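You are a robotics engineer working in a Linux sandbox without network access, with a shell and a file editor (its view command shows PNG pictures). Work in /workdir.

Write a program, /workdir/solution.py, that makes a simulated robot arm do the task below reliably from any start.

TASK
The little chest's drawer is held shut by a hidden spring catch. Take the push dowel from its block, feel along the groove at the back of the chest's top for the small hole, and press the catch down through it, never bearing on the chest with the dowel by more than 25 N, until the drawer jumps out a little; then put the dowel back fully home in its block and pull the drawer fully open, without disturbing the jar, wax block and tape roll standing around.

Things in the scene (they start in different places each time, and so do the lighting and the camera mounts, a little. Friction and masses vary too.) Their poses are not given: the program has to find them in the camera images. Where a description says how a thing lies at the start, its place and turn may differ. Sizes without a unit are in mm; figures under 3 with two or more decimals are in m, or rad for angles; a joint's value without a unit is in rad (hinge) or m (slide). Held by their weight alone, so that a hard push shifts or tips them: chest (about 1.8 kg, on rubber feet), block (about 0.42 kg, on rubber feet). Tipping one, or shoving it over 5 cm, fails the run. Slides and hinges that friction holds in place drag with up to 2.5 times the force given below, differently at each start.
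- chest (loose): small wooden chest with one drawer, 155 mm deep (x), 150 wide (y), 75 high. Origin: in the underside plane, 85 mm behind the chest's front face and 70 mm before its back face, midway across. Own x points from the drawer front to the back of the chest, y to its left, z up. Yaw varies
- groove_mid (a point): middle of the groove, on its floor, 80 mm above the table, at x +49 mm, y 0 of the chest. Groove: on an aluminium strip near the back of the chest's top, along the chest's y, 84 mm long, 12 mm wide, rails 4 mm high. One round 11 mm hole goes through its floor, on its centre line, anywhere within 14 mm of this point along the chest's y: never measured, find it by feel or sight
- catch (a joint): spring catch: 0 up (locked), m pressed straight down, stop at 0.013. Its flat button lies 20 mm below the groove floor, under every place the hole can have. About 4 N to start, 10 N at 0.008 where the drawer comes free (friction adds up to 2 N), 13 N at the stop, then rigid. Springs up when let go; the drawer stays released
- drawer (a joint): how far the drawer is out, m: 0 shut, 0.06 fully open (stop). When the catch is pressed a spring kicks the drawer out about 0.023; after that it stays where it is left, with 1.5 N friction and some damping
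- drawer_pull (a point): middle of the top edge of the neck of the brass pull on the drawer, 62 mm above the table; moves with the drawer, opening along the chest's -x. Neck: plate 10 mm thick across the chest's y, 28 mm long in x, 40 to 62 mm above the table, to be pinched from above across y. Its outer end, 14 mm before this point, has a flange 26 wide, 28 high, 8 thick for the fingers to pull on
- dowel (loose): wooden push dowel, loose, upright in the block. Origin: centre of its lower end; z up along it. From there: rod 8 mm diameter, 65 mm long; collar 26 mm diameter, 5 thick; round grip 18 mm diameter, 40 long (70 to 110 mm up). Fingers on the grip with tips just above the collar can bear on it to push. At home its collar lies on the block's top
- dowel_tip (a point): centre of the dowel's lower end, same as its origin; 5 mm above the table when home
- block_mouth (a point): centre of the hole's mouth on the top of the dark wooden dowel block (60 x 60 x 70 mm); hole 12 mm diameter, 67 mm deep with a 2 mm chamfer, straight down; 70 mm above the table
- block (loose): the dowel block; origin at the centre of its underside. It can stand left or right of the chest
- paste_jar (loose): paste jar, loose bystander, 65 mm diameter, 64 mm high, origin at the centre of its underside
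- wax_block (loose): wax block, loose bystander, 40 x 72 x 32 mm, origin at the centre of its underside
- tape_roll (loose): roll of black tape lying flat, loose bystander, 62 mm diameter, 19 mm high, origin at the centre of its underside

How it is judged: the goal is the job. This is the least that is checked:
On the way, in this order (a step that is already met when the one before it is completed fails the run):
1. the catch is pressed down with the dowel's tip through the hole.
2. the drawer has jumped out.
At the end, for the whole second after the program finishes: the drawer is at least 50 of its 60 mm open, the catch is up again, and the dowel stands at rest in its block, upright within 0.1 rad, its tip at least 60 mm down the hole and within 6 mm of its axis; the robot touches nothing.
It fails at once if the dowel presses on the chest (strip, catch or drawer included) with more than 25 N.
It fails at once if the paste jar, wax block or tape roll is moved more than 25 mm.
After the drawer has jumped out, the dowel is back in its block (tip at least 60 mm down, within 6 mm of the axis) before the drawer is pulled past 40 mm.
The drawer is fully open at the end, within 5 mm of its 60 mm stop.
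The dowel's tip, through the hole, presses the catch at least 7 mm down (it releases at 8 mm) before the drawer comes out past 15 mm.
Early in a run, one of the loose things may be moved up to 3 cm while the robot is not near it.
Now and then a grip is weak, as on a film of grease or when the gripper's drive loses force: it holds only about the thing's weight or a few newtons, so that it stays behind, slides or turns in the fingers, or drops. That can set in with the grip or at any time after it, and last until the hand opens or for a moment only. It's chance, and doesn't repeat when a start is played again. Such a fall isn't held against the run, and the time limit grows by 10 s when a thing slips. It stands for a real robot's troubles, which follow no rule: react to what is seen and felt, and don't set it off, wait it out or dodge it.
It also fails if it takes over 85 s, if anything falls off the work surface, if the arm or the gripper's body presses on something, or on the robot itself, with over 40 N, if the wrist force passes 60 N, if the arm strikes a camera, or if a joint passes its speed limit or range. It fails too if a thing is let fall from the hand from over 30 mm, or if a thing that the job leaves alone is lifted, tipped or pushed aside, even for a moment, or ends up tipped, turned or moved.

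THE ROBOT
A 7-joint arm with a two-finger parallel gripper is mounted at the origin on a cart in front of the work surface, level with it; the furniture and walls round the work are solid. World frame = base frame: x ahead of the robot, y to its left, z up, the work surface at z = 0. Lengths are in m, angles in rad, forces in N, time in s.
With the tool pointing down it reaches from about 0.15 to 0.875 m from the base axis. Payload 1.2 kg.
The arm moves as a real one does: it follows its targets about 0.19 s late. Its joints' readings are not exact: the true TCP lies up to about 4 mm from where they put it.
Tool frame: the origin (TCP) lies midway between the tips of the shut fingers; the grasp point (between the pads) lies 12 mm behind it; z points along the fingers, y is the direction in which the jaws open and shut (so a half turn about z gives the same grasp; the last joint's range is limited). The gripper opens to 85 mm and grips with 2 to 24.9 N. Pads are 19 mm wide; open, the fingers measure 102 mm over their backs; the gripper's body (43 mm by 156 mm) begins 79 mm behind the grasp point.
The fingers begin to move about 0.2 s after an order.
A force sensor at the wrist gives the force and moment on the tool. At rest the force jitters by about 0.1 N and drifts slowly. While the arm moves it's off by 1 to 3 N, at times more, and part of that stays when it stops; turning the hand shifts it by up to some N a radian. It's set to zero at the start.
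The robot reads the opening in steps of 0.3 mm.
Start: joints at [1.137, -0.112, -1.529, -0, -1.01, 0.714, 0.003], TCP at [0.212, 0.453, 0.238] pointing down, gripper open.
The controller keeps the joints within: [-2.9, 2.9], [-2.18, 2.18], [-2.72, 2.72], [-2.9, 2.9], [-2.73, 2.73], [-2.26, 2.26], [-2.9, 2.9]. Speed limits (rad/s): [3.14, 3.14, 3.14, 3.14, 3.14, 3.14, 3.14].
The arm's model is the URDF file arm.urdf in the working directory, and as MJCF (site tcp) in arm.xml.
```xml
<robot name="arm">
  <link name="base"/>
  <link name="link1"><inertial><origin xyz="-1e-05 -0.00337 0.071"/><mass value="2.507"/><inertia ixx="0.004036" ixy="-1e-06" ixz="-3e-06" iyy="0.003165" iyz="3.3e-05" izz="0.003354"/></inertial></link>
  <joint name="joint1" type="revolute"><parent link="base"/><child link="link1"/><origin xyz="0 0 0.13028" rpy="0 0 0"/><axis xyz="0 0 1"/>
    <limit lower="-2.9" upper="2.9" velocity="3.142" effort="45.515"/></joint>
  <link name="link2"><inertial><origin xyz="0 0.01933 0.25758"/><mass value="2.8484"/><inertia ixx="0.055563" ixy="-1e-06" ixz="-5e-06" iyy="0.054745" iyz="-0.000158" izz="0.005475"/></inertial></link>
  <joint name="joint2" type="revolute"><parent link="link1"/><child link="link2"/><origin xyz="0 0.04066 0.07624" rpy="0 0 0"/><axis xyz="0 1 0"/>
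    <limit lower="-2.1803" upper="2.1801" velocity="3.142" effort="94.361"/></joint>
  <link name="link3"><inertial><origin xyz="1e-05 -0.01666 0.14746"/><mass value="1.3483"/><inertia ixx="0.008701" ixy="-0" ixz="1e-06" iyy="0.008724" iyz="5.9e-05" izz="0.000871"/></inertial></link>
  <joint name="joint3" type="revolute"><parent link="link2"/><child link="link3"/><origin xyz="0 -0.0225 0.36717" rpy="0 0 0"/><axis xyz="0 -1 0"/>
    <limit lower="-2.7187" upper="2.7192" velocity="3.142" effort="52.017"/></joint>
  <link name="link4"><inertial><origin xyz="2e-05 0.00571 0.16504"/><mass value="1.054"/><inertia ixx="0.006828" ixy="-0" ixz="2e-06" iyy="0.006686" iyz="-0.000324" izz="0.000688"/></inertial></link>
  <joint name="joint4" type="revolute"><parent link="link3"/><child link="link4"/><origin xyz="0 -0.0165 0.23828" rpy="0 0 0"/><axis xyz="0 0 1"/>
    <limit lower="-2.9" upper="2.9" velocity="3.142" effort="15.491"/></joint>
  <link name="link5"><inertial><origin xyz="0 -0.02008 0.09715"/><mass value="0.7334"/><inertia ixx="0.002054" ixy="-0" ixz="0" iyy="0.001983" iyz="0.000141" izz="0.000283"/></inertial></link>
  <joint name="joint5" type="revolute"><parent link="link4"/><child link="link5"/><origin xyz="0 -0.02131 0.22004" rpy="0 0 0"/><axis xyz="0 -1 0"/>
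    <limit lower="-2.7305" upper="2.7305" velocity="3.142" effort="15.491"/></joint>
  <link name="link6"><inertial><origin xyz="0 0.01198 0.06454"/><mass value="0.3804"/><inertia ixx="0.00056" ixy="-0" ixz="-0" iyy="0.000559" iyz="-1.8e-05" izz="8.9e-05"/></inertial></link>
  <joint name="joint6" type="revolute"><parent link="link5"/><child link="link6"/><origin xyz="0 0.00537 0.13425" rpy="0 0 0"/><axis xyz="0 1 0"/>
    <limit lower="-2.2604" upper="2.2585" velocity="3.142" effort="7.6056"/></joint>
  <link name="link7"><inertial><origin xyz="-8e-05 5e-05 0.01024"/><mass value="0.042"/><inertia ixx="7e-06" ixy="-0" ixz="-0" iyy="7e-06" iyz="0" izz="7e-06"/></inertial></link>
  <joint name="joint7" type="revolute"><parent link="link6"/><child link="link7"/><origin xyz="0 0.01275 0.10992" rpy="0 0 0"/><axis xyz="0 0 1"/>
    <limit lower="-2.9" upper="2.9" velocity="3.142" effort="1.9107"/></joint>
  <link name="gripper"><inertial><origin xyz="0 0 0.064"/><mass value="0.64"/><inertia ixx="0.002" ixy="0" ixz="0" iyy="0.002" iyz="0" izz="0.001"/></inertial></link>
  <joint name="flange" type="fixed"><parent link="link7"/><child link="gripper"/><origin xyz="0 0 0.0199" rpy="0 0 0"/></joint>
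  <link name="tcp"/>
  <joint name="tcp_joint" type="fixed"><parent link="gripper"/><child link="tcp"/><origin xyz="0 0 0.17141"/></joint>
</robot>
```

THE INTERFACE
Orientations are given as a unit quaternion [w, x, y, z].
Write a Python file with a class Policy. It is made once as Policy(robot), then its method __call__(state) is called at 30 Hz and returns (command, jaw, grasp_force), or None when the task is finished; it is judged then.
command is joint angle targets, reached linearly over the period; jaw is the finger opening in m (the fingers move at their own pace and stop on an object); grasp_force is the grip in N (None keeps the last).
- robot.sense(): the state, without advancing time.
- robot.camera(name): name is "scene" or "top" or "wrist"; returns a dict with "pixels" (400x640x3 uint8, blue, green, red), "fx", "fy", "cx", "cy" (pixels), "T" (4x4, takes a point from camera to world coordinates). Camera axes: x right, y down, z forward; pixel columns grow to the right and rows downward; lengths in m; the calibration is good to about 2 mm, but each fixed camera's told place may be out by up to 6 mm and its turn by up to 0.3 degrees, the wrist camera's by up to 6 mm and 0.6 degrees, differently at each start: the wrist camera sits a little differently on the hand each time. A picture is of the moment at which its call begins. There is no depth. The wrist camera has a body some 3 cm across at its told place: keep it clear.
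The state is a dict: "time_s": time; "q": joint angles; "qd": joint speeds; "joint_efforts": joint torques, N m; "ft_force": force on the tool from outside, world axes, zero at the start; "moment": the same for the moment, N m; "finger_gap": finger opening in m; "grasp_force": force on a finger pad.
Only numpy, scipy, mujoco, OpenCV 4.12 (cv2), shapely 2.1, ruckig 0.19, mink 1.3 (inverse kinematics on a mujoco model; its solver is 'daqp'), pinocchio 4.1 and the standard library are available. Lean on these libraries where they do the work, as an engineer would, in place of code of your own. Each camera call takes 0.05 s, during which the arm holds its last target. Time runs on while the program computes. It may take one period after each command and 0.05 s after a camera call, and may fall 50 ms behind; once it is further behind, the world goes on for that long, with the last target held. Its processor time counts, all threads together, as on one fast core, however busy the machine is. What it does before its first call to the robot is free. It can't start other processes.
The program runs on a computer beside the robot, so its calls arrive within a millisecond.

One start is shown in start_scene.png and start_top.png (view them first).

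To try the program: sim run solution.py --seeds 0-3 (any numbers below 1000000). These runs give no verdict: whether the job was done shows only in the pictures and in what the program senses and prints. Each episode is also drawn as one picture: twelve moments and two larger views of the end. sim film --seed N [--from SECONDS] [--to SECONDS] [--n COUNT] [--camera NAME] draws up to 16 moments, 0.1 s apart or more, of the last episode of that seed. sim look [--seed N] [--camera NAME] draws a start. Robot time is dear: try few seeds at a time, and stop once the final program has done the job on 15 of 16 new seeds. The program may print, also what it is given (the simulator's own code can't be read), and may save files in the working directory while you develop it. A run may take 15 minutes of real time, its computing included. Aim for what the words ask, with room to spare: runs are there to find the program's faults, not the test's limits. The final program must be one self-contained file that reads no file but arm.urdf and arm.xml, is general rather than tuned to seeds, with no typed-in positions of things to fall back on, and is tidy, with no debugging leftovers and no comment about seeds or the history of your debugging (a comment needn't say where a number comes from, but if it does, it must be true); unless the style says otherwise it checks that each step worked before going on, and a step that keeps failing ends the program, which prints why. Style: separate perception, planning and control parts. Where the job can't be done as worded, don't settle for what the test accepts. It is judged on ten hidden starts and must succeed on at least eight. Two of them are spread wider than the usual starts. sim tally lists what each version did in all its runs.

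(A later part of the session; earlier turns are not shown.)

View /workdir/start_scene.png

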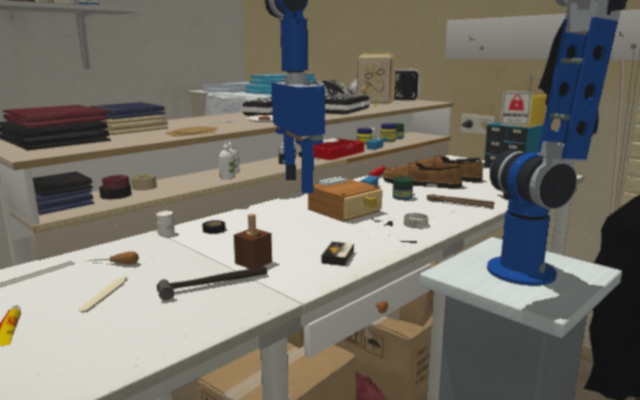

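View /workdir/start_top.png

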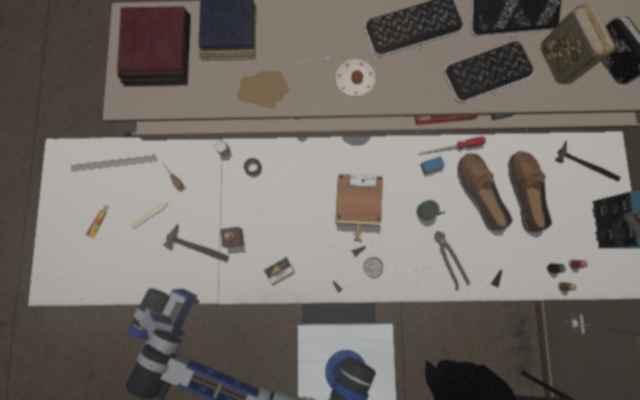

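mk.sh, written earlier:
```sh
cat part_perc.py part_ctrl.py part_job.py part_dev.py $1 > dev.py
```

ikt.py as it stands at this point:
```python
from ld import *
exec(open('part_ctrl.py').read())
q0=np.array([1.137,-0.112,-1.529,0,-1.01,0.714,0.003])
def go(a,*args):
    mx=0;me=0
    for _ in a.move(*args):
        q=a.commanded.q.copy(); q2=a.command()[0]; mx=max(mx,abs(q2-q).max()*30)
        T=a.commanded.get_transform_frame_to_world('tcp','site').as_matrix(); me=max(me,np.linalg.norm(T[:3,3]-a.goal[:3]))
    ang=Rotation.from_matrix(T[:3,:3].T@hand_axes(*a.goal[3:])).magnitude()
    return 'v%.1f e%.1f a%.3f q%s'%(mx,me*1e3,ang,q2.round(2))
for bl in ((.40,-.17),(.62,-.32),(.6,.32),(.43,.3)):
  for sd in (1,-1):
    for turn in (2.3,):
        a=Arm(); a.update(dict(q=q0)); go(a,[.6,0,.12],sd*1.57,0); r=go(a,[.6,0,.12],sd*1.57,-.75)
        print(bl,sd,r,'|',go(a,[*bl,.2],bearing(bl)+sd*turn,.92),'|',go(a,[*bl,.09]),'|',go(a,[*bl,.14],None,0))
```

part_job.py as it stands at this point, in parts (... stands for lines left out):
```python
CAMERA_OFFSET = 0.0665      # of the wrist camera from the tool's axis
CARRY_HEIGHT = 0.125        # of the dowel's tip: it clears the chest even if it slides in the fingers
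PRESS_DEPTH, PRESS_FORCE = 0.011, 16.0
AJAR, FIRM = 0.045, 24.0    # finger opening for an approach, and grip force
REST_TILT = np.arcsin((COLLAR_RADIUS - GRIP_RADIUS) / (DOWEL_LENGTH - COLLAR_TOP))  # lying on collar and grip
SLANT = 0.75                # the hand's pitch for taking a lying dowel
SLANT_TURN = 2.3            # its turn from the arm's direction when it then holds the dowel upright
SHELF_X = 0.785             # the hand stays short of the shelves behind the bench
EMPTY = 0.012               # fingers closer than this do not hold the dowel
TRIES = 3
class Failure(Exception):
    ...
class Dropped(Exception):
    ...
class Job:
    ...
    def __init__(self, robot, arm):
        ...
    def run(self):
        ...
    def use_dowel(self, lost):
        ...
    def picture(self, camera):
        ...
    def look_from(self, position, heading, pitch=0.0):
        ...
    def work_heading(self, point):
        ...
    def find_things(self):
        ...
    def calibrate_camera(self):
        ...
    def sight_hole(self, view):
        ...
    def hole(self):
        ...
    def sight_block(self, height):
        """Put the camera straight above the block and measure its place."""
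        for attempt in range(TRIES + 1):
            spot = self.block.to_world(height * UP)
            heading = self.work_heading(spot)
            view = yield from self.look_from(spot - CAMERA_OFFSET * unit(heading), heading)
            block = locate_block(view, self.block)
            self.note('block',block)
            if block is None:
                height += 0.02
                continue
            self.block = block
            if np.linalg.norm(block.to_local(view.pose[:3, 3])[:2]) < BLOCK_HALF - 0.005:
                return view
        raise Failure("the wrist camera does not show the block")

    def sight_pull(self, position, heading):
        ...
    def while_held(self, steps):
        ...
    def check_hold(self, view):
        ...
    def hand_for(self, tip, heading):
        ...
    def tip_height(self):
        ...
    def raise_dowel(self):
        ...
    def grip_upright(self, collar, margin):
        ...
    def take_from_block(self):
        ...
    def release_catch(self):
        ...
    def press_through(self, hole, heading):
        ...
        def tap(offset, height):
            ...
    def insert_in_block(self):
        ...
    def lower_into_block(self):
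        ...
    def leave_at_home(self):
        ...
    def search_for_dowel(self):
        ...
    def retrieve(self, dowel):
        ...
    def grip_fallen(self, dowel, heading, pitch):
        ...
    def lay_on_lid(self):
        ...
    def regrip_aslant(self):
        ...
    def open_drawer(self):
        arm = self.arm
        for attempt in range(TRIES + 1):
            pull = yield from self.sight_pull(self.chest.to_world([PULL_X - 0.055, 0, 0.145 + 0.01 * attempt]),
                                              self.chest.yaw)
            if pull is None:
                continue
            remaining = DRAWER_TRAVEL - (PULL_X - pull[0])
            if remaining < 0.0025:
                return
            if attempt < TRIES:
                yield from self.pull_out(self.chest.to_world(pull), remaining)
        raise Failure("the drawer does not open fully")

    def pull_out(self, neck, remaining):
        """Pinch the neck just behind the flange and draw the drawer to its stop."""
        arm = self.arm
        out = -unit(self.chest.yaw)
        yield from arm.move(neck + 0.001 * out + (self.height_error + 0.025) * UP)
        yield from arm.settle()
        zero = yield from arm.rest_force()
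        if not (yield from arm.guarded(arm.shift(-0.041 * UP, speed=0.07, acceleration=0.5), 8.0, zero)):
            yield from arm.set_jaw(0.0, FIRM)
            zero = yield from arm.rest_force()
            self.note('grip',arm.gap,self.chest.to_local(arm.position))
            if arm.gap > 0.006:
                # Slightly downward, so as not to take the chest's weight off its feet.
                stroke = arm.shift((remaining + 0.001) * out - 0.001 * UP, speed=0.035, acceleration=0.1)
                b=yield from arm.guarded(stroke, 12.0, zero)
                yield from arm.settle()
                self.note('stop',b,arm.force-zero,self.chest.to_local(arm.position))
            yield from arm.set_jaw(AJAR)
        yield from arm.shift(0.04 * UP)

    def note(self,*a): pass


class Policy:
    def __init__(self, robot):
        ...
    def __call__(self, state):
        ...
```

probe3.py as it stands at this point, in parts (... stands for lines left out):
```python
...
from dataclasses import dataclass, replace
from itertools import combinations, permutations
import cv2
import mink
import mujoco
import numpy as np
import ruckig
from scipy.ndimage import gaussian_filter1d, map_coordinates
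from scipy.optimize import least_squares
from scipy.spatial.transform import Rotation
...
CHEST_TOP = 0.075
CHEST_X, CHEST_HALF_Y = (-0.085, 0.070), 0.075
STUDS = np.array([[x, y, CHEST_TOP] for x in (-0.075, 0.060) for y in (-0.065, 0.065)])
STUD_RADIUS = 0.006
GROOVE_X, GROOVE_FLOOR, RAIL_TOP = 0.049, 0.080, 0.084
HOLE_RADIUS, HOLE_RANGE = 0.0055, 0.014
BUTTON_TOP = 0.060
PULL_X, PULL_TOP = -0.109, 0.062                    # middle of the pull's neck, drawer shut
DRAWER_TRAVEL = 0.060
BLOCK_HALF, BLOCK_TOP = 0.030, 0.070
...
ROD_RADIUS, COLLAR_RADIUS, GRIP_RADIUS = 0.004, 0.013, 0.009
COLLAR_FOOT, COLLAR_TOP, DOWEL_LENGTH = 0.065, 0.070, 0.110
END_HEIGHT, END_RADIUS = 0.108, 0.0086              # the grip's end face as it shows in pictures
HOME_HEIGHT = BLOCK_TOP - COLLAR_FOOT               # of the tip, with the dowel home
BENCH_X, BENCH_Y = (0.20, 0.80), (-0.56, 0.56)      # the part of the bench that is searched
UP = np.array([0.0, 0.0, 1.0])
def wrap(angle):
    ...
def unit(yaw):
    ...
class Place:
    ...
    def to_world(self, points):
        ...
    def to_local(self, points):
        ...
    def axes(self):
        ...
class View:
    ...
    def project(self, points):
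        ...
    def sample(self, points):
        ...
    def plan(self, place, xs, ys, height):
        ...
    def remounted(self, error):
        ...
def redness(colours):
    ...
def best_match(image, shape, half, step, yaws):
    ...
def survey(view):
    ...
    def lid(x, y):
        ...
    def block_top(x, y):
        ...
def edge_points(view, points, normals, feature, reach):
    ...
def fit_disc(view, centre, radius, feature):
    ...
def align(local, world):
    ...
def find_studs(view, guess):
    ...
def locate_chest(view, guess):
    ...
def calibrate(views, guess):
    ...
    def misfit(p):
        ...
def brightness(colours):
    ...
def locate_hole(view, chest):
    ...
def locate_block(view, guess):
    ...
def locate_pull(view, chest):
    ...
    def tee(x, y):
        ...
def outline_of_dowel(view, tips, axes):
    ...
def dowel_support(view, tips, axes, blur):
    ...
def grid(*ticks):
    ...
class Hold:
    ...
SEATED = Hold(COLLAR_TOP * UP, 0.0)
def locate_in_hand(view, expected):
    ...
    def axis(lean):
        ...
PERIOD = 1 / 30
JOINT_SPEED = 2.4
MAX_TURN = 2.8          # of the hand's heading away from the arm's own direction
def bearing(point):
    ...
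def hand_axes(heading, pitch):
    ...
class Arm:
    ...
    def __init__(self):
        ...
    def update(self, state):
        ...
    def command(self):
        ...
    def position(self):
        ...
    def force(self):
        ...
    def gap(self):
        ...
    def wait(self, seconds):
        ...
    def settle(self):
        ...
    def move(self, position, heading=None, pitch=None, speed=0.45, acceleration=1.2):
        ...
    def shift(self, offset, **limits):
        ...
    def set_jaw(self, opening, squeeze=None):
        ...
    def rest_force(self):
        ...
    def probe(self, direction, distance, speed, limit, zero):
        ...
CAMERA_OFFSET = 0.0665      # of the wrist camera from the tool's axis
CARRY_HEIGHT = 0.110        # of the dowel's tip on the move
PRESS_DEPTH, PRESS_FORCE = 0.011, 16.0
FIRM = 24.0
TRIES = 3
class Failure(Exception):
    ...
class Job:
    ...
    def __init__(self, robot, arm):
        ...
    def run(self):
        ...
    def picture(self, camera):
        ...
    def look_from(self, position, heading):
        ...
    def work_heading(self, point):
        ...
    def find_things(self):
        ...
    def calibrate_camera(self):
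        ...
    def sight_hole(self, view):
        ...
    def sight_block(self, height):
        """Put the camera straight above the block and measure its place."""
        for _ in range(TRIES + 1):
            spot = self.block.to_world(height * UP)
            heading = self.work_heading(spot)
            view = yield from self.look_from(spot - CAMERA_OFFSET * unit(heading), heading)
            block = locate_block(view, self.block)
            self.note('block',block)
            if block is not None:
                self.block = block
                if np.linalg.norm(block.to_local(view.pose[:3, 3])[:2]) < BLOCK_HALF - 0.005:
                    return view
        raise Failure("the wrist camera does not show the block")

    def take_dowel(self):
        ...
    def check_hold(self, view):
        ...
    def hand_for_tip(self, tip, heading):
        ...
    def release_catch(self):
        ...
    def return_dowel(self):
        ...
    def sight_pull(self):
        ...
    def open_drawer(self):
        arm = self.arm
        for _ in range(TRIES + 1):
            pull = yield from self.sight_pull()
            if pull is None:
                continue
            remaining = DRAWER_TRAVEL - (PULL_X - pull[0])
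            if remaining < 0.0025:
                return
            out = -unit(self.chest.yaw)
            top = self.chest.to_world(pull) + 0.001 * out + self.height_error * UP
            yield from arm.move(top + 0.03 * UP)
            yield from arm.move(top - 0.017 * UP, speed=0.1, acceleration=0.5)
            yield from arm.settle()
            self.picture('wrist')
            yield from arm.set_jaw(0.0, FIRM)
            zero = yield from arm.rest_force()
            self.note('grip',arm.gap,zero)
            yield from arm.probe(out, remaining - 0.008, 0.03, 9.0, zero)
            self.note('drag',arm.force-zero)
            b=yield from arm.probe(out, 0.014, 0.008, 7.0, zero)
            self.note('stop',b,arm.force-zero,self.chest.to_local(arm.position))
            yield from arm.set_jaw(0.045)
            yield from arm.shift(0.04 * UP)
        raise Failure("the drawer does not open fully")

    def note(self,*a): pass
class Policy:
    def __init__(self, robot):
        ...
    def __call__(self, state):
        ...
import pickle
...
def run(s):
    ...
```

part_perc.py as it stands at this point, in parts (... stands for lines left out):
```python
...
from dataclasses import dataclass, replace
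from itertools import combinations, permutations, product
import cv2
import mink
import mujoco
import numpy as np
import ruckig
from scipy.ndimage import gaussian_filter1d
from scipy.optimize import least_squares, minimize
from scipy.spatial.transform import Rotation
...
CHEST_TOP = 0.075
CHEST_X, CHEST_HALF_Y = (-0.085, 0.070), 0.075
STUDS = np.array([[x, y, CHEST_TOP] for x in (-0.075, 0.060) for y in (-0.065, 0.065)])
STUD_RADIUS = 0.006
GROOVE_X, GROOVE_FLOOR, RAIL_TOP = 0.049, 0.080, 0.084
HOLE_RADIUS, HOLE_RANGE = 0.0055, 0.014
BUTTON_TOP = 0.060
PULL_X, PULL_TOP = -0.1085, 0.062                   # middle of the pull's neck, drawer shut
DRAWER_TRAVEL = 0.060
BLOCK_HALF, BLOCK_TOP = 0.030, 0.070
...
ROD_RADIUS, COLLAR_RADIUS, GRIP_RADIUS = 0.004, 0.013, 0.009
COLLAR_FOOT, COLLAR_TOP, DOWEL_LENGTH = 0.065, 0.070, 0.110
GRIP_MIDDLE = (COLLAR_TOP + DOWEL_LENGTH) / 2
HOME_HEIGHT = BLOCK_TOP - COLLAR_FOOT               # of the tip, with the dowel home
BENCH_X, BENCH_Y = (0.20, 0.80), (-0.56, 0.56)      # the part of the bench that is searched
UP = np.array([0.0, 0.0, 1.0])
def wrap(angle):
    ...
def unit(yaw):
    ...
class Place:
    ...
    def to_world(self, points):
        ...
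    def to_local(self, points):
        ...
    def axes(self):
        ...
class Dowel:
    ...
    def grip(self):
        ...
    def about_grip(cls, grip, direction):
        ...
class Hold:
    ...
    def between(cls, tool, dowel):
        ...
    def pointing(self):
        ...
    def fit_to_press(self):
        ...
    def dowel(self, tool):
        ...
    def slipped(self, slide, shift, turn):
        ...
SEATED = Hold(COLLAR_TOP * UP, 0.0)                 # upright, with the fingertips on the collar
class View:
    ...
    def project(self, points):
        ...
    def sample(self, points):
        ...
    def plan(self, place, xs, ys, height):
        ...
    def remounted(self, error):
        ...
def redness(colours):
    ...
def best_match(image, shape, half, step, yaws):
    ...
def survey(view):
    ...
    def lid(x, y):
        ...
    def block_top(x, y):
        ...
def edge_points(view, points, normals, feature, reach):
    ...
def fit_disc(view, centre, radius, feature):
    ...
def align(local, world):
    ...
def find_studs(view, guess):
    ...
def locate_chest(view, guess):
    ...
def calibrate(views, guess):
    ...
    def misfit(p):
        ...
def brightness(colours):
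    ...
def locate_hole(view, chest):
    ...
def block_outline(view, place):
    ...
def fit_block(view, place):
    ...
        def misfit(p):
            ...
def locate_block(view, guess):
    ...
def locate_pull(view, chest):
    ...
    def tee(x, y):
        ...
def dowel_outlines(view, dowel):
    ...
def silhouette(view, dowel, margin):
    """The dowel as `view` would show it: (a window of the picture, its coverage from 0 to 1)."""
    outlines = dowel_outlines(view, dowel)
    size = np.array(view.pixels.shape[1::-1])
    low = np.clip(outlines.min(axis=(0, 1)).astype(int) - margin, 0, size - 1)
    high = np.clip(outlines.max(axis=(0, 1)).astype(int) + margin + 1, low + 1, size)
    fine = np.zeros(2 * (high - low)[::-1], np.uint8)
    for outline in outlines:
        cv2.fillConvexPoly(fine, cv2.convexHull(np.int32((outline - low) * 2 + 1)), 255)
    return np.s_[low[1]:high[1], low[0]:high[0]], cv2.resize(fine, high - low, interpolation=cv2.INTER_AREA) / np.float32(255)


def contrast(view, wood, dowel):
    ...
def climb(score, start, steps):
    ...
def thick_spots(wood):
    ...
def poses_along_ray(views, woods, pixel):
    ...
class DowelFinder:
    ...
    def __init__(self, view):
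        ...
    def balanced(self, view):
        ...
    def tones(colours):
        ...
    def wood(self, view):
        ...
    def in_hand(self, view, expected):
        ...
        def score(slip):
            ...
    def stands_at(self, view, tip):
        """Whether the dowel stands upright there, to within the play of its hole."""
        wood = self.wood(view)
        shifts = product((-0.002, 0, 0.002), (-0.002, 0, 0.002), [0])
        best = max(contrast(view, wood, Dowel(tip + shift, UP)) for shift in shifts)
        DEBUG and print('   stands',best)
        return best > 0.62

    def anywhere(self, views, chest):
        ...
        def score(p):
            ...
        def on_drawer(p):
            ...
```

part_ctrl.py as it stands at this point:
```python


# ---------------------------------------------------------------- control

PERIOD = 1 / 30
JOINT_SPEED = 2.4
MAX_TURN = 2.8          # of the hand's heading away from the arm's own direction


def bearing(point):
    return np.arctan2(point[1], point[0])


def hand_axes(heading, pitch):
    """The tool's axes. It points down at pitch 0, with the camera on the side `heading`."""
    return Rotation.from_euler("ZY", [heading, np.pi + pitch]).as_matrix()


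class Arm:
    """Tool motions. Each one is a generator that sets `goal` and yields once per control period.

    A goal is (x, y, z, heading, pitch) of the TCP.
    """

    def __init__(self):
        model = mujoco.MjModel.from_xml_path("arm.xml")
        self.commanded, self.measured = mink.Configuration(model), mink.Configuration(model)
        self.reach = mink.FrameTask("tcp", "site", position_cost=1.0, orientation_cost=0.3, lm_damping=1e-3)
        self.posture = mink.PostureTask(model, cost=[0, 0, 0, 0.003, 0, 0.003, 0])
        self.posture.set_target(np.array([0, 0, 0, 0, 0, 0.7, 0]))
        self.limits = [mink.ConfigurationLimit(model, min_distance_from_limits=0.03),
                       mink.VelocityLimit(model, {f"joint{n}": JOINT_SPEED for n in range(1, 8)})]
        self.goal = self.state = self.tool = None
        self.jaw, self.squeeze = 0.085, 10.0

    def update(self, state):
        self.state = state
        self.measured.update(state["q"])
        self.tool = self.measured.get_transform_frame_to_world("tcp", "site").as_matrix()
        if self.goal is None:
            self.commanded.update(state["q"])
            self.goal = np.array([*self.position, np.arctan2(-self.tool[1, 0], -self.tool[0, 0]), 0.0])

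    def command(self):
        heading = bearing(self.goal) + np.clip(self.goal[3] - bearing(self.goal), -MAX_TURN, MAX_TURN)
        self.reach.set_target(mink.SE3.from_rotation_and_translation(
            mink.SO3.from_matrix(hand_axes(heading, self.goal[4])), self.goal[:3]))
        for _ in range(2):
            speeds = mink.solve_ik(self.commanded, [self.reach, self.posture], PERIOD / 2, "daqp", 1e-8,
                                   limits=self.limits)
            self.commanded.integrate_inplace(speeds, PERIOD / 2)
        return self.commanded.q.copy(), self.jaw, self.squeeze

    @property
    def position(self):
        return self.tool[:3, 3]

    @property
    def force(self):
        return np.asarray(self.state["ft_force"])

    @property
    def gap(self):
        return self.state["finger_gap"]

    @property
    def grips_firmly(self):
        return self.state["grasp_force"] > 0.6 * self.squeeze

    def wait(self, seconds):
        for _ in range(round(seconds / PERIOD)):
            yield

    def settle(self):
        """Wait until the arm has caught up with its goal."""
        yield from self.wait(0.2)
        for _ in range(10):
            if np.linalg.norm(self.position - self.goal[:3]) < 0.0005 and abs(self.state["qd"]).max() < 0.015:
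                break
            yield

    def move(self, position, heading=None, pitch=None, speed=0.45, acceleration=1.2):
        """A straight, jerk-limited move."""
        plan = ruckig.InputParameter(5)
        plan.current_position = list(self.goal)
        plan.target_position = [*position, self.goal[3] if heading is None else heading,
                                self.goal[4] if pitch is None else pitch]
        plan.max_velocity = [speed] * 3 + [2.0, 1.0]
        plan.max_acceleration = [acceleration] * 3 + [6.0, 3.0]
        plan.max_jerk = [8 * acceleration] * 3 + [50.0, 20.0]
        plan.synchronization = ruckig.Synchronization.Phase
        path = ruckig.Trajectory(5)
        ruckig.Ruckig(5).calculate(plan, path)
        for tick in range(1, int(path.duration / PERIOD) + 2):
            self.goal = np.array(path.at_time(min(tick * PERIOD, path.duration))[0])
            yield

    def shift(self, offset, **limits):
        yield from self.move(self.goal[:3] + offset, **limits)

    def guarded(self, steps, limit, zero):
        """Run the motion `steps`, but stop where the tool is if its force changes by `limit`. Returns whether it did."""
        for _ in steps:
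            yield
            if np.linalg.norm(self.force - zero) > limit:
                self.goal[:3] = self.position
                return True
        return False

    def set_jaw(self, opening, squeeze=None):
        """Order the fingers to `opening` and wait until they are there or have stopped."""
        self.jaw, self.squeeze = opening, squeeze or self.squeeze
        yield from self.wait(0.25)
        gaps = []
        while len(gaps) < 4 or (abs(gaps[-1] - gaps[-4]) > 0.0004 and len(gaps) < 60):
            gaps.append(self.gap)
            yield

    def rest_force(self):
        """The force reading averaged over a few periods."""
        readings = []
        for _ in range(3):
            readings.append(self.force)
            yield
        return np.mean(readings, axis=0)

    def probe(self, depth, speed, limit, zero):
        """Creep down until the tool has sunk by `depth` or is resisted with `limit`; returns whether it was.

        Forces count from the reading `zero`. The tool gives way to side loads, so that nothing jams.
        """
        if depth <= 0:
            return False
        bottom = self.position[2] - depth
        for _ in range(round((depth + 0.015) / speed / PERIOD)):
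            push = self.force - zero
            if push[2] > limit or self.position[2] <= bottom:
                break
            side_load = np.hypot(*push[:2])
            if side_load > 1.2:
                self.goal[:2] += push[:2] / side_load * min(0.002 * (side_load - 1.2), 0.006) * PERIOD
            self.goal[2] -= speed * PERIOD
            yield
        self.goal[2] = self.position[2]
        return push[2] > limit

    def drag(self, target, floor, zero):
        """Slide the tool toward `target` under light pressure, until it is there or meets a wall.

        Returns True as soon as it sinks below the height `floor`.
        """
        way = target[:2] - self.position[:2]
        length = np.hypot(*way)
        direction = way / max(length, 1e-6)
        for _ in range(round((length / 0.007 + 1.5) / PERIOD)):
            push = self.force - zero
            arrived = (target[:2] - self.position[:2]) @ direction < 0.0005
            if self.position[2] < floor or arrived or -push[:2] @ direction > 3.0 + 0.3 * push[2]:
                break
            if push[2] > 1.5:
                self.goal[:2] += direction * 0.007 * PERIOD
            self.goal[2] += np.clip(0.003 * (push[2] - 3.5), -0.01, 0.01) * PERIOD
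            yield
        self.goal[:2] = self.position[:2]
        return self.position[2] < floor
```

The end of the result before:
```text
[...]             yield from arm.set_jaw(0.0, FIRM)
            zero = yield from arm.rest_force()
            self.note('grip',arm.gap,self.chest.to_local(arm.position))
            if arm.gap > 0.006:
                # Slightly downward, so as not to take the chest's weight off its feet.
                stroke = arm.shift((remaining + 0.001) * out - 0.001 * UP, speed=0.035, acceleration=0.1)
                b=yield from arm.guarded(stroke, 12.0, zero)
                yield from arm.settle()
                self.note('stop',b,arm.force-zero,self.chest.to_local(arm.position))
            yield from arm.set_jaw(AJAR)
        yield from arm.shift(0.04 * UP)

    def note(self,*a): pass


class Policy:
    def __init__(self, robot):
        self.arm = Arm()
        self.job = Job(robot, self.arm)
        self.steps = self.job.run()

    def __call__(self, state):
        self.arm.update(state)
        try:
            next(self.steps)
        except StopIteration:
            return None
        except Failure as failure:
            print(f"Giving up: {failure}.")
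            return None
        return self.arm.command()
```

```bash
cd /workdir; cat > hooks2.py <<'E'
EV={307055:('press',0.0),310818:('hold',0.0),304764:('press',2.3),327978:('tap',0.0)}
def tag(): return int(PICS[0]['pose'][0,3]*1e6) if PICS else 0
T=[]
_n=Job.note
def nt(s,*a):
    _n(s,*a); e=EV.get(tag())
    if e and a[0]==e[0] and not T: T.append(s.arm.state['time_s']+e[1]); print('DROP at',T)
Job.note=nt
_cmd=Arm.command
def cmd(s):
    q,j,f=_cmd(s)
    if T and T[0]<s.state['time_s']<T[0]+(1.6 if tag()==307055 else .3): j=0.024
    return q,j,f
Arm.command=cmd
E
sh mk.sh hooks2.py; sim run dev.py --seeds 14-17 | grep -v -e drawn -e printed -e ' hole P' -e survey -e ' cal '
```

```text
seed 14: ran (67.63 s, 1.29 s of it while the program computed)
  peaks (forces smoothed over 0.04 s; joint_speed as a share of its limit): {'wrist_N': 15.82, 'joint_speed': 0.78}
    8.4 #5 block P(0.6245 0.3600 yaw 0.1665 z 0.0005)
    11.6 #5 seated True [0.     0.0001 0.    ] [0.0827 0.2098 2.0754]
       slip [ 1.6092 -0.1906 11.184 ] H(0.8 71.6 lean 0.011) 1.733 1.729
    15.1 #7 hold H(0.0 70.0 lean 0.000) 0.017442 31.929034553468227
    18.0 #7 tap 0 [ 0.0487 -0.0132  0.0728] [-0.2959  0.1972  0.2765]
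    20.6 #7 press False [ 0.001   0.0001 -0.031 ] [-1.2289  0.0676 11.2534]
    DROP at [20.5583]
    The dowel has slipped out; looking for it.
       dowel [0.4576 0.4934 0.2399 0.0804 0.4199] 0.5423454642295837
    25.9 #9 found None
       dowel [0.421  0.1071 0.1058 0.0377 0.2058 0.3523] 0.4246767461299896
    28.9 #11 found None
       dowel [0.2189 0.1819 0.3715 0.3526 0.3904 0.5584 0.773 ] 0.7777099609375
    32.0 #13 found Dowel(tip=array([0.6425, 0.0428, 0.0641]), axis=array([ 0.0354, -0.1192,  0.9922]))
    36.7 #13 seated True [-0.0009  0.0001 -0.002 ] [-0.5473  0.6121  2.8161]
       slip [ -0.8356   0.53   -26.2302] H(-1.8 69.1 lean -0.026) 1.694 1.687
    39.0 #14 hold H(0.0 70.0 lean 0.000) 0.017442 23.752027270384133
    41.5 #14 tap 0 [ 0.0491 -0.0131  0.0802] [0.4159 0.0764 3.803 ]
    43.8 #14 tap 0.0022 [ 0.0508 -0.0132  0.0728] [ 0.1246 -0.0993 -0.2484]
    46.5 #14 press True [ 0.0035  0.0003 -0.0307] [-3.243  -0.0608 16.0791]
    48.7 #15 pull P(0.5893 0.0449 yaw 0.1731 z 0.0005) [-0.131  -0.0005  0.062 ]
    50.7 #16 block P(0.6246 0.3603 yaw 0.1662 z 0.0005)
       slip [ -0.1767   0.3182 -11.6435] H(-0.7 69.8 lean -0.012) 1.662 1.660
    50.7 #16 hold H(0.0 70.0 lean 0.000) 0.017442 23.814678989583626
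    54.8 #16 home [ 0.0002 -0.0002  0.0064] [-0.0437 -0.2697  3.6483]
       stands 0.8027997
    59.0 #18 pull P(0.5889 0.0445 yaw 0.1755 z 0.0005) [-0.131  0.     0.062]
    61.9 #18 grip 0.009792 [-0.1319  0.0004  0.0463]
    64.0 #18 stop False [1.7934 0.9501 5.0029] [-0.1692  0.0002  0.0461]
    66.3 #19 pull P(0.5890 0.0443 yaw 0.1751 z 0.0005) [-0.168  0.     0.062]
    tag 307055
    grip dips at [20.8]
seed 15: ran (21.23 s, 0.53 s of it while the program computed)
  peaks (forces smoothed over 0.04 s; joint_speed as a share of its limit): {'wrist_N': 6.94, 'joint_speed': 0.57}
    8.3 #5 block P(0.4575 0.2374 yaw -0.1284 z 0.0009)
    11.5 #5 seated True [ 0.     -0.     -0.0002] [ 0.05   -0.5312  2.0681]
       slip [0.348  0.1674 2.2828] H(0.4 70.3 lean 0.002) 1.791 1.788
    14.9 #7 hold H(0.0 70.0 lean 0.000) 0.017442 30.80044479109347
    DROP at [14.8833]
    The dowel has slipped out; looking for it.
       dowel [0.1674 0.3944 0.1799 0.2063 0.1527 0.1838 0.2946 0.7466] 0.7470148801803589
    19.4 #9 found Dowel(tip=array([ 0.6767, -0.0201,  0.0171]), axis=array([ 0.396 , -0.9137, -0.0917]))
    Giving up: the dropped dowel lies too near the shelf to be picked up.
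    tag 310818
    grip dips at [15.2]
seed 16: ran (66.17 s, 0.48 s of it while the program computed)
  peaks (forces smoothed over 0.04 s; joint_speed as a share of its limit): {'wrist_N': 12.23, 'joint_speed': 0.77}
    8.2 #5 block P(0.3842 -0.2213 yaw 0.2761 z 0.0009)
    11.4 #5 seated True [-0.     -0.     -0.0001] [0.1101 0.3622 2.0204]
       slip [0.8364 0.277  1.3483] H(0.4 70.8 lean 0.001) 1.725 1.721
    14.9 #7 hold H(0.0 70.0 lean 0.000) 0.017442 31.97407141327858
    17.8 #7 tap 0 [ 0.0489 -0.0031  0.0728] [0.265  0.3859 0.1476]
    20.6 #7 press False [ 0.0017 -0.0003 -0.0312] [-0.9211  0.056  10.9712]
    DROP at [22.9333]
    22.9 #8 pull P(0.6592 -0.0629 yaw -0.0825 z 0.0009) [-0.13    0.0005  0.062 ]
    The dowel has slipped out; looking for it.
       dowel [0.083  0.0793 0.1042 0.2287 0.2644 0.3048 0.8016 0.7985] 0.8023942708969116
    27.1 #10 found Dowel(tip=array([ 0.5763, -0.3063,  0.0079]), axis=array([-0.002 ,  1.    ,  0.0046]))
    33.2 #10 reach True [ 0.     -0.     -0.0076] [0.0365 0.4125 3.2971]
    33.9 #10 fallen hold H(-91.2 -7.1 lean -1.565) 0.017442
    39.7 #10 laid True Dowel(tip=array([0.6351, 0.0044, 0.0943]), axis=array([-0.0857, -0.9913, -0.1002])) [-0.0253  0.1779  2.703 ]
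    44.1 #10 reach True [ 0.      0.0001 -0.0067] [-0.476  -0.6068  3.4008]
    44.8 #10 fallen hold H(-75.4 49.2 lean -0.919) 0.017442
    48.6 #11 slant block P(0.3854 -0.2180 yaw 0.2849 z 0.0009) P(0.3842 -0.2213 yaw 0.2761 z 0.0009)
       slip [-2.3389  1.1483 16.4634] H(-71.9 49.9 lean -0.902) 3.320 3.178
    48.6 #11 hold H(-71.9 49.9 lean -0.902) 0.017442 23.990048468112946
    52.4 #11 home [0.0027 0.0025 0.0041] [-0.6377  2.3653  3.653 ]
       stands 0.776533
    57.4 #13 pull P(0.6583 -0.0635 yaw -0.0830 z 0.0009) [-0.1305  0.      0.062 ]
    60.3 #13 grip 0.009792 [-0.1314  0.0006  0.0461]
    62.4 #13 stop False [3.8869 0.6195 5.3737] [-0.1688  0.0003  0.0459]
    64.8 #14 pull P(0.6584 -0.0635 yaw -0.0829 z 0.0009) [-0.1675  0.      0.062 ]
    tag 304764
    grip dips at [23.2]
seed 17: ran (43.28 s, 0.09 s of it while the program computed)
  peaks (forces smoothed over 0.04 s; joint_speed as a share of its limit): {'wrist_N': 16.72, 'joint_speed': 0.57}
    8.6 #5 block P(0.4600 0.4071 yaw 0.0789 z 0.0011)
    11.8 #5 seated True [ 0.     -0.     -0.0004] [ 0.0974 -0.1113  2.0453]
       slip [ 0.3562 -0.0072  0.3847] H(0.0 70.4 lean 0.000) 1.845 1.842
    15.6 #7 hold H(0.0 70.0 lean 0.000) 0.017442 29.645485784858465
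    18.5 #7 tap 0 [0.0489 0.009  0.0724] [ 0.0847 -0.403  -0.0751]
    DROP at [18.4583]
    21.5 #7 press True [ 0.0022 -0.0003 -0.0306] [-2.1894 -0.2772 16.7154]
    23.6 #8 pull P(0.5856 -0.0421 yaw -0.0757 z 0.0011) [-0.13    0.0005  0.062 ]
    25.7 #9 block P(0.4604 0.4070 yaw 0.0779 z 0.0011)
       slip [ 1.6875 -0.2911  1.0385] H(-0.2 71.7 lean 0.001) 1.887 1.855
    25.7 #9 hold H(0.0 70.0 lean 0.000) 0.017442 23.998623490333557
    29.8 #9 home [0.0001 0.0001 0.0083] [-0.1296 -0.1172  3.9722]
       stands 0.84133035
    34.5 #11 pull P(0.5851 -0.0430 yaw -0.0762 z 0.0011) [-0.13   0.     0.062]
    37.4 #11 grip 0.009792 [-0.1309  0.0006  0.0458]
    39.5 #11 stop False [ 3.9197 -0.0189  4.9923] [-0.1689  0.0002  0.0457]
    41.9 #12 pull P(0.5851 -0.0431 yaw -0.0764 z 0.0011) [-0.1675 -0.0005  0.062 ]
    tag 327978
    grip dips at [18.7]
4 run
```

```bash
cd /workdir; cat ld.py; python -c "
import pickle,cv2,numpy as np
L,P=pickle.load(open('d/r_307055.pkl','rb'))
L2,P2=pickle.load(open('d/r_310818.pkl','rb'))
ims=[P[i]['pixels'] for i in (8,9,12,13)]+[P2[i]['pixels'] for i in (8,9)]
cv2.imwrite('m.png',np.vstack([np.hstack(ims[i:i+2]) for i in (0,2,4)]))
"; ls pics | tail -5
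```

View /workdir/m.png

View /workdir/start_scene.png

```text
import pickle,sys
exec(open('part_perc.py').read())
from mont import mont
np.set_printoptions(precision=4,suppress=True,linewidth=200)
def load(tag):
    log,pics=pickle.load(open(f'd/r_{tag}.pkl','rb'))[:2]
    return log,pics,[View(*(p[k] for k in ('pixels','focal','centre','pose','tool'))) for p in pics]
Hold.__repr__=lambda h:'H(%.1f %.1f lean %.3f)'%(h.tip[0]*1e3,h.tip[2]*1e3,h.lean)
def overlay(v,ds,box=(0,400,0,640),k=1,F=None):
    src=cv2.cvtColor((F.wood(v)*255).astype('u1'),cv2.COLOR_GRAY2BGR) if F else v.pixels
    p=cv2.resize(src[box[0]:box[1],box[2]:box[3]],None,fx=k,fy=k,interpolation=cv2.INTER_CUBIC)
    for d,c in zip(ds,((0,255,0),(0,0,255))):
        if d is None: continue
        for o in dowel_outlines(v,d): cv2.polylines(p,[cv2.convexHull(np.int32((o-[box[2],box[0]]+.5)*k))],True,c)
    return p
look_4.png
look_5.png
look_6.png
look_7.png
part_0_15.png
```

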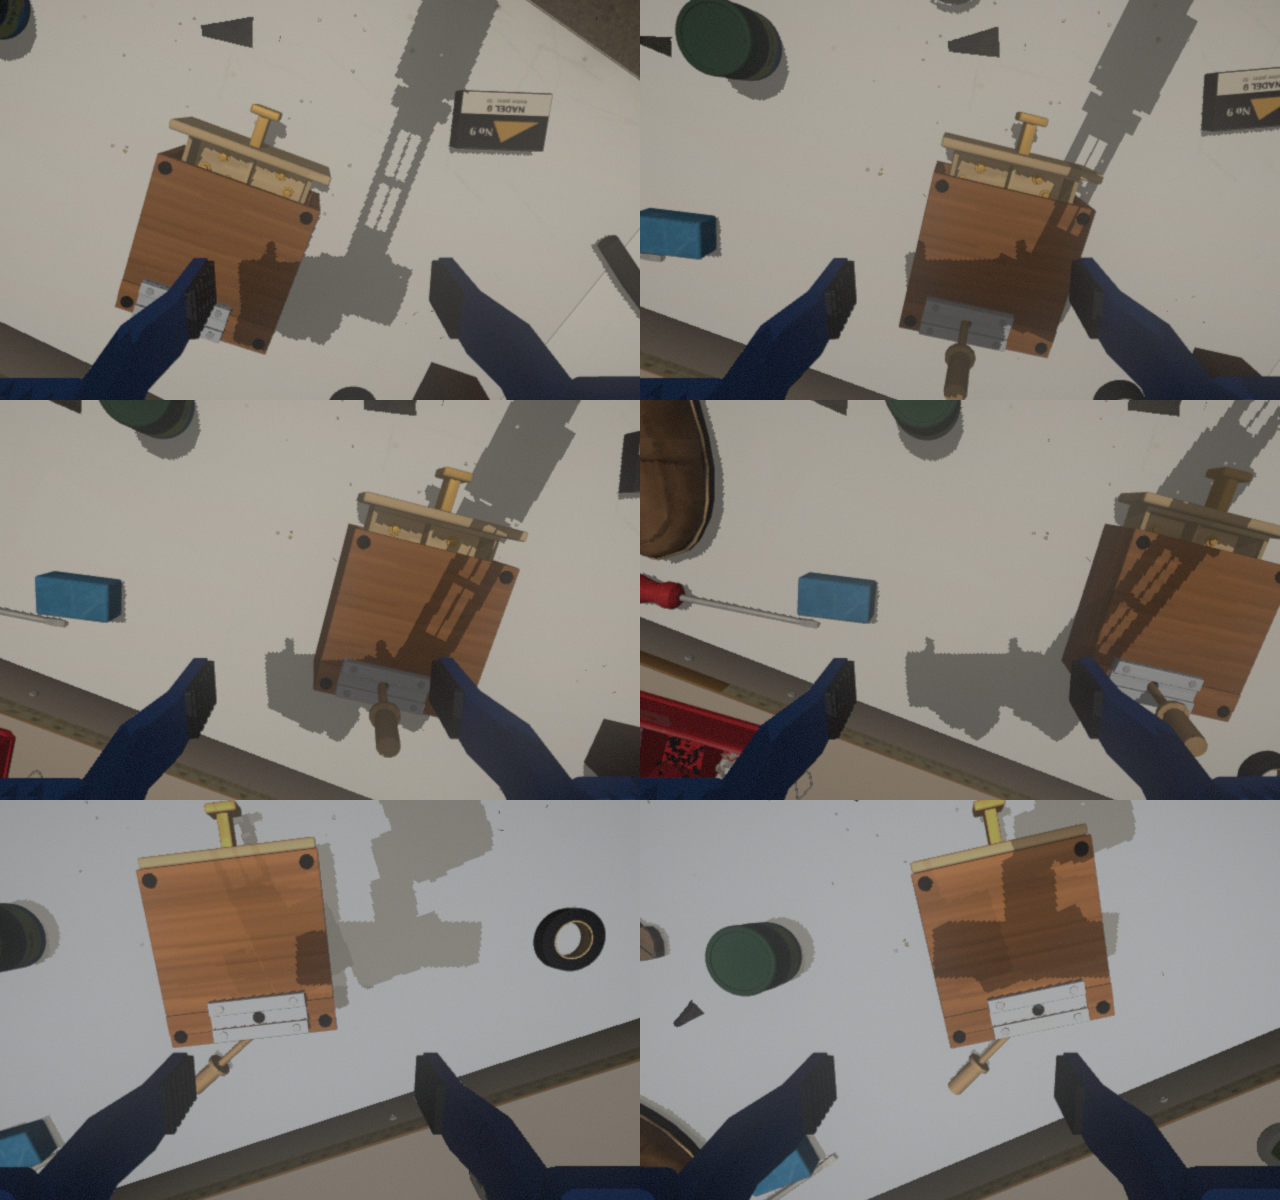

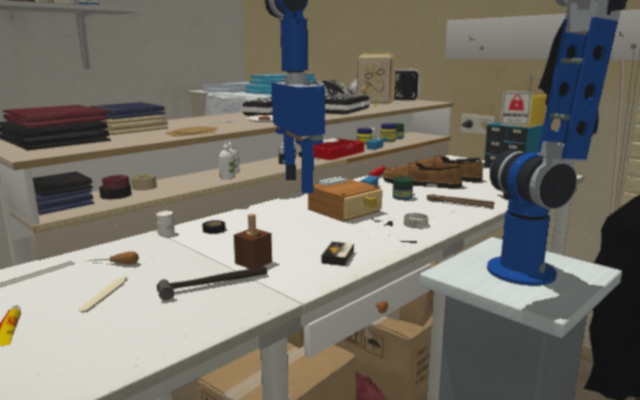

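```bash
cd /workdir; cat > fin.py <<'E'
import re
s=''.join(open(f).read() for f in ('part_perc.py','part_ctrl.py','part_job.py'))
s='\n'.join(l for l in s.split('\n') if not re.match(r'\s*(DEBUG|self\.note\(|def note\()',l))
s=s.replace('b=yield','yield')
def rep(a,b):
    global s
    assert s.count(a)==1,a
    s=s.replace(a,b)
rep("        for attempt in range(TRIES + 1):\n            spot","        for _ in range(TRIES + 1):\n            spot")
rep("""    return np.s_[low[1]:high[1], low[0]:high[0]], cv2.resize(fine, high - low, interpolation=cv2.INTER_AREA) / np.float32(255)
""","""    coverage = cv2.resize(fine, high - low, interpolation=cv2.INTER_AREA) / np.float32(255)
    return np.s_[low[1]:high[1], low[0]:high[0]], coverage
""")
rep("""        best = max(contrast(view, wood, Dowel(tip + shift, UP)) for shift in shifts)
        return best > 0.62
""","""        return max(contrast(view, wood, Dowel(tip + shift, UP)) for shift in shifts) > 0.62
""")
rep("""            if remaining < 0.0025:
                return
""","""            if remaining < 0.0025:
                print(f"Done: the dowel is home and the drawer is seen {1000 * (PULL_X - pull[0]):.0f} mm out.")
                return
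""")
rep('''"""Run the motion `steps`, but stop where the tool is if its force changes by `limit`. Returns whether it did."""''',
    '''"""Run the motion `steps`, but stop if the tool's force changes by `limit`; returns whether it did."""''')
rep("0.04 * UP)\n\n\n\nclass Policy:\n","0.04 * UP)\n\n\nclass Policy:\n    \"\"\"Advances the job by one control period per call.\"\"\"\n\n")
open('solution.py','w').write(s)
E
python fin.py; awk 'length>118{print FILENAME": "FNR": "length}' solution.py; python -m pyflakes solution.py 2>&1 | head; python - <<'E'
import re,ast,collections
s=open('/workdir/solution.py').read(); t=ast.parse(s)
w=collections.Counter(re.findall(r'[A-Za-z_]\w*',s))
names={n.name for n in ast.walk(t) if isinstance(n,(ast.FunctionDef,ast.ClassDef))}|{n.id for n in ast.walk(t) if isinstance(n,ast.Name) and isinstance(n.ctx,ast.Store)}|{a.name for n in ast.walk(t) if isinstance(n,(ast.Import,ast.ImportFrom)) for a in n.names}
print([n for n in names if w[n]<2])
E
grep -n -i -e seed -e debug -e 'note(' solution.py; wc -l solution.py; sim run solution.py --seeds 100-103
```

```text
solution.py: 914: 119
solution.py:1053:9: local variable 'arm' is assigned to but never used
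['Policy', '__call__', 'numpy', 'RAIL_TOP']
1103 solution.py
seed 100: ran (40.53 s, 0.07 s of it while the program computed)
  peaks (forces smoothed over 0.04 s; joint_speed as a share of its limit): {'wrist_N': 11.82, 'joint_speed': 0.68}
  printed:
    Done: the dowel is home and the drawer is seen 59 mm out.
seed 101: ran (43.11 s, 0.09 s of it while the program computed)
  peaks (forces smoothed over 0.04 s; joint_speed as a share of its limit): {'wrist_N': 16.25, 'joint_speed': 0.57}
  printed:
    Done: the dowel is home and the drawer is seen 59 mm out.
seed 102: ran (41.82 s, 0.07 s of it while the program computed)
  peaks (forces smoothed over 0.04 s; joint_speed as a share of its limit): {'wrist_N': 12.72, 'joint_speed': 0.57}
  printed:
    Done: the dowel is home and the drawer is seen 59 mm out.
seed 103: ran (41.51 s, 0.06 s of it while the program computed)
  peaks (forces smoothed over 0.04 s; joint_speed as a share of its limit): {'wrist_N': 12.34, 'joint_speed': 0.57}
  printed:
    Done: the dowel is home and the drawer is seen 60 mm out.
seed 100 drawn, picture: /workdir/pics/film_50_100.png
seed 101 drawn, picture: /workdir/pics/film_50_101.png
seed 102 drawn, picture: /workdir/pics/film_50_102.png
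seed 103 drawn, picture: /workdir/pics/film_50_103.png
4 run
```

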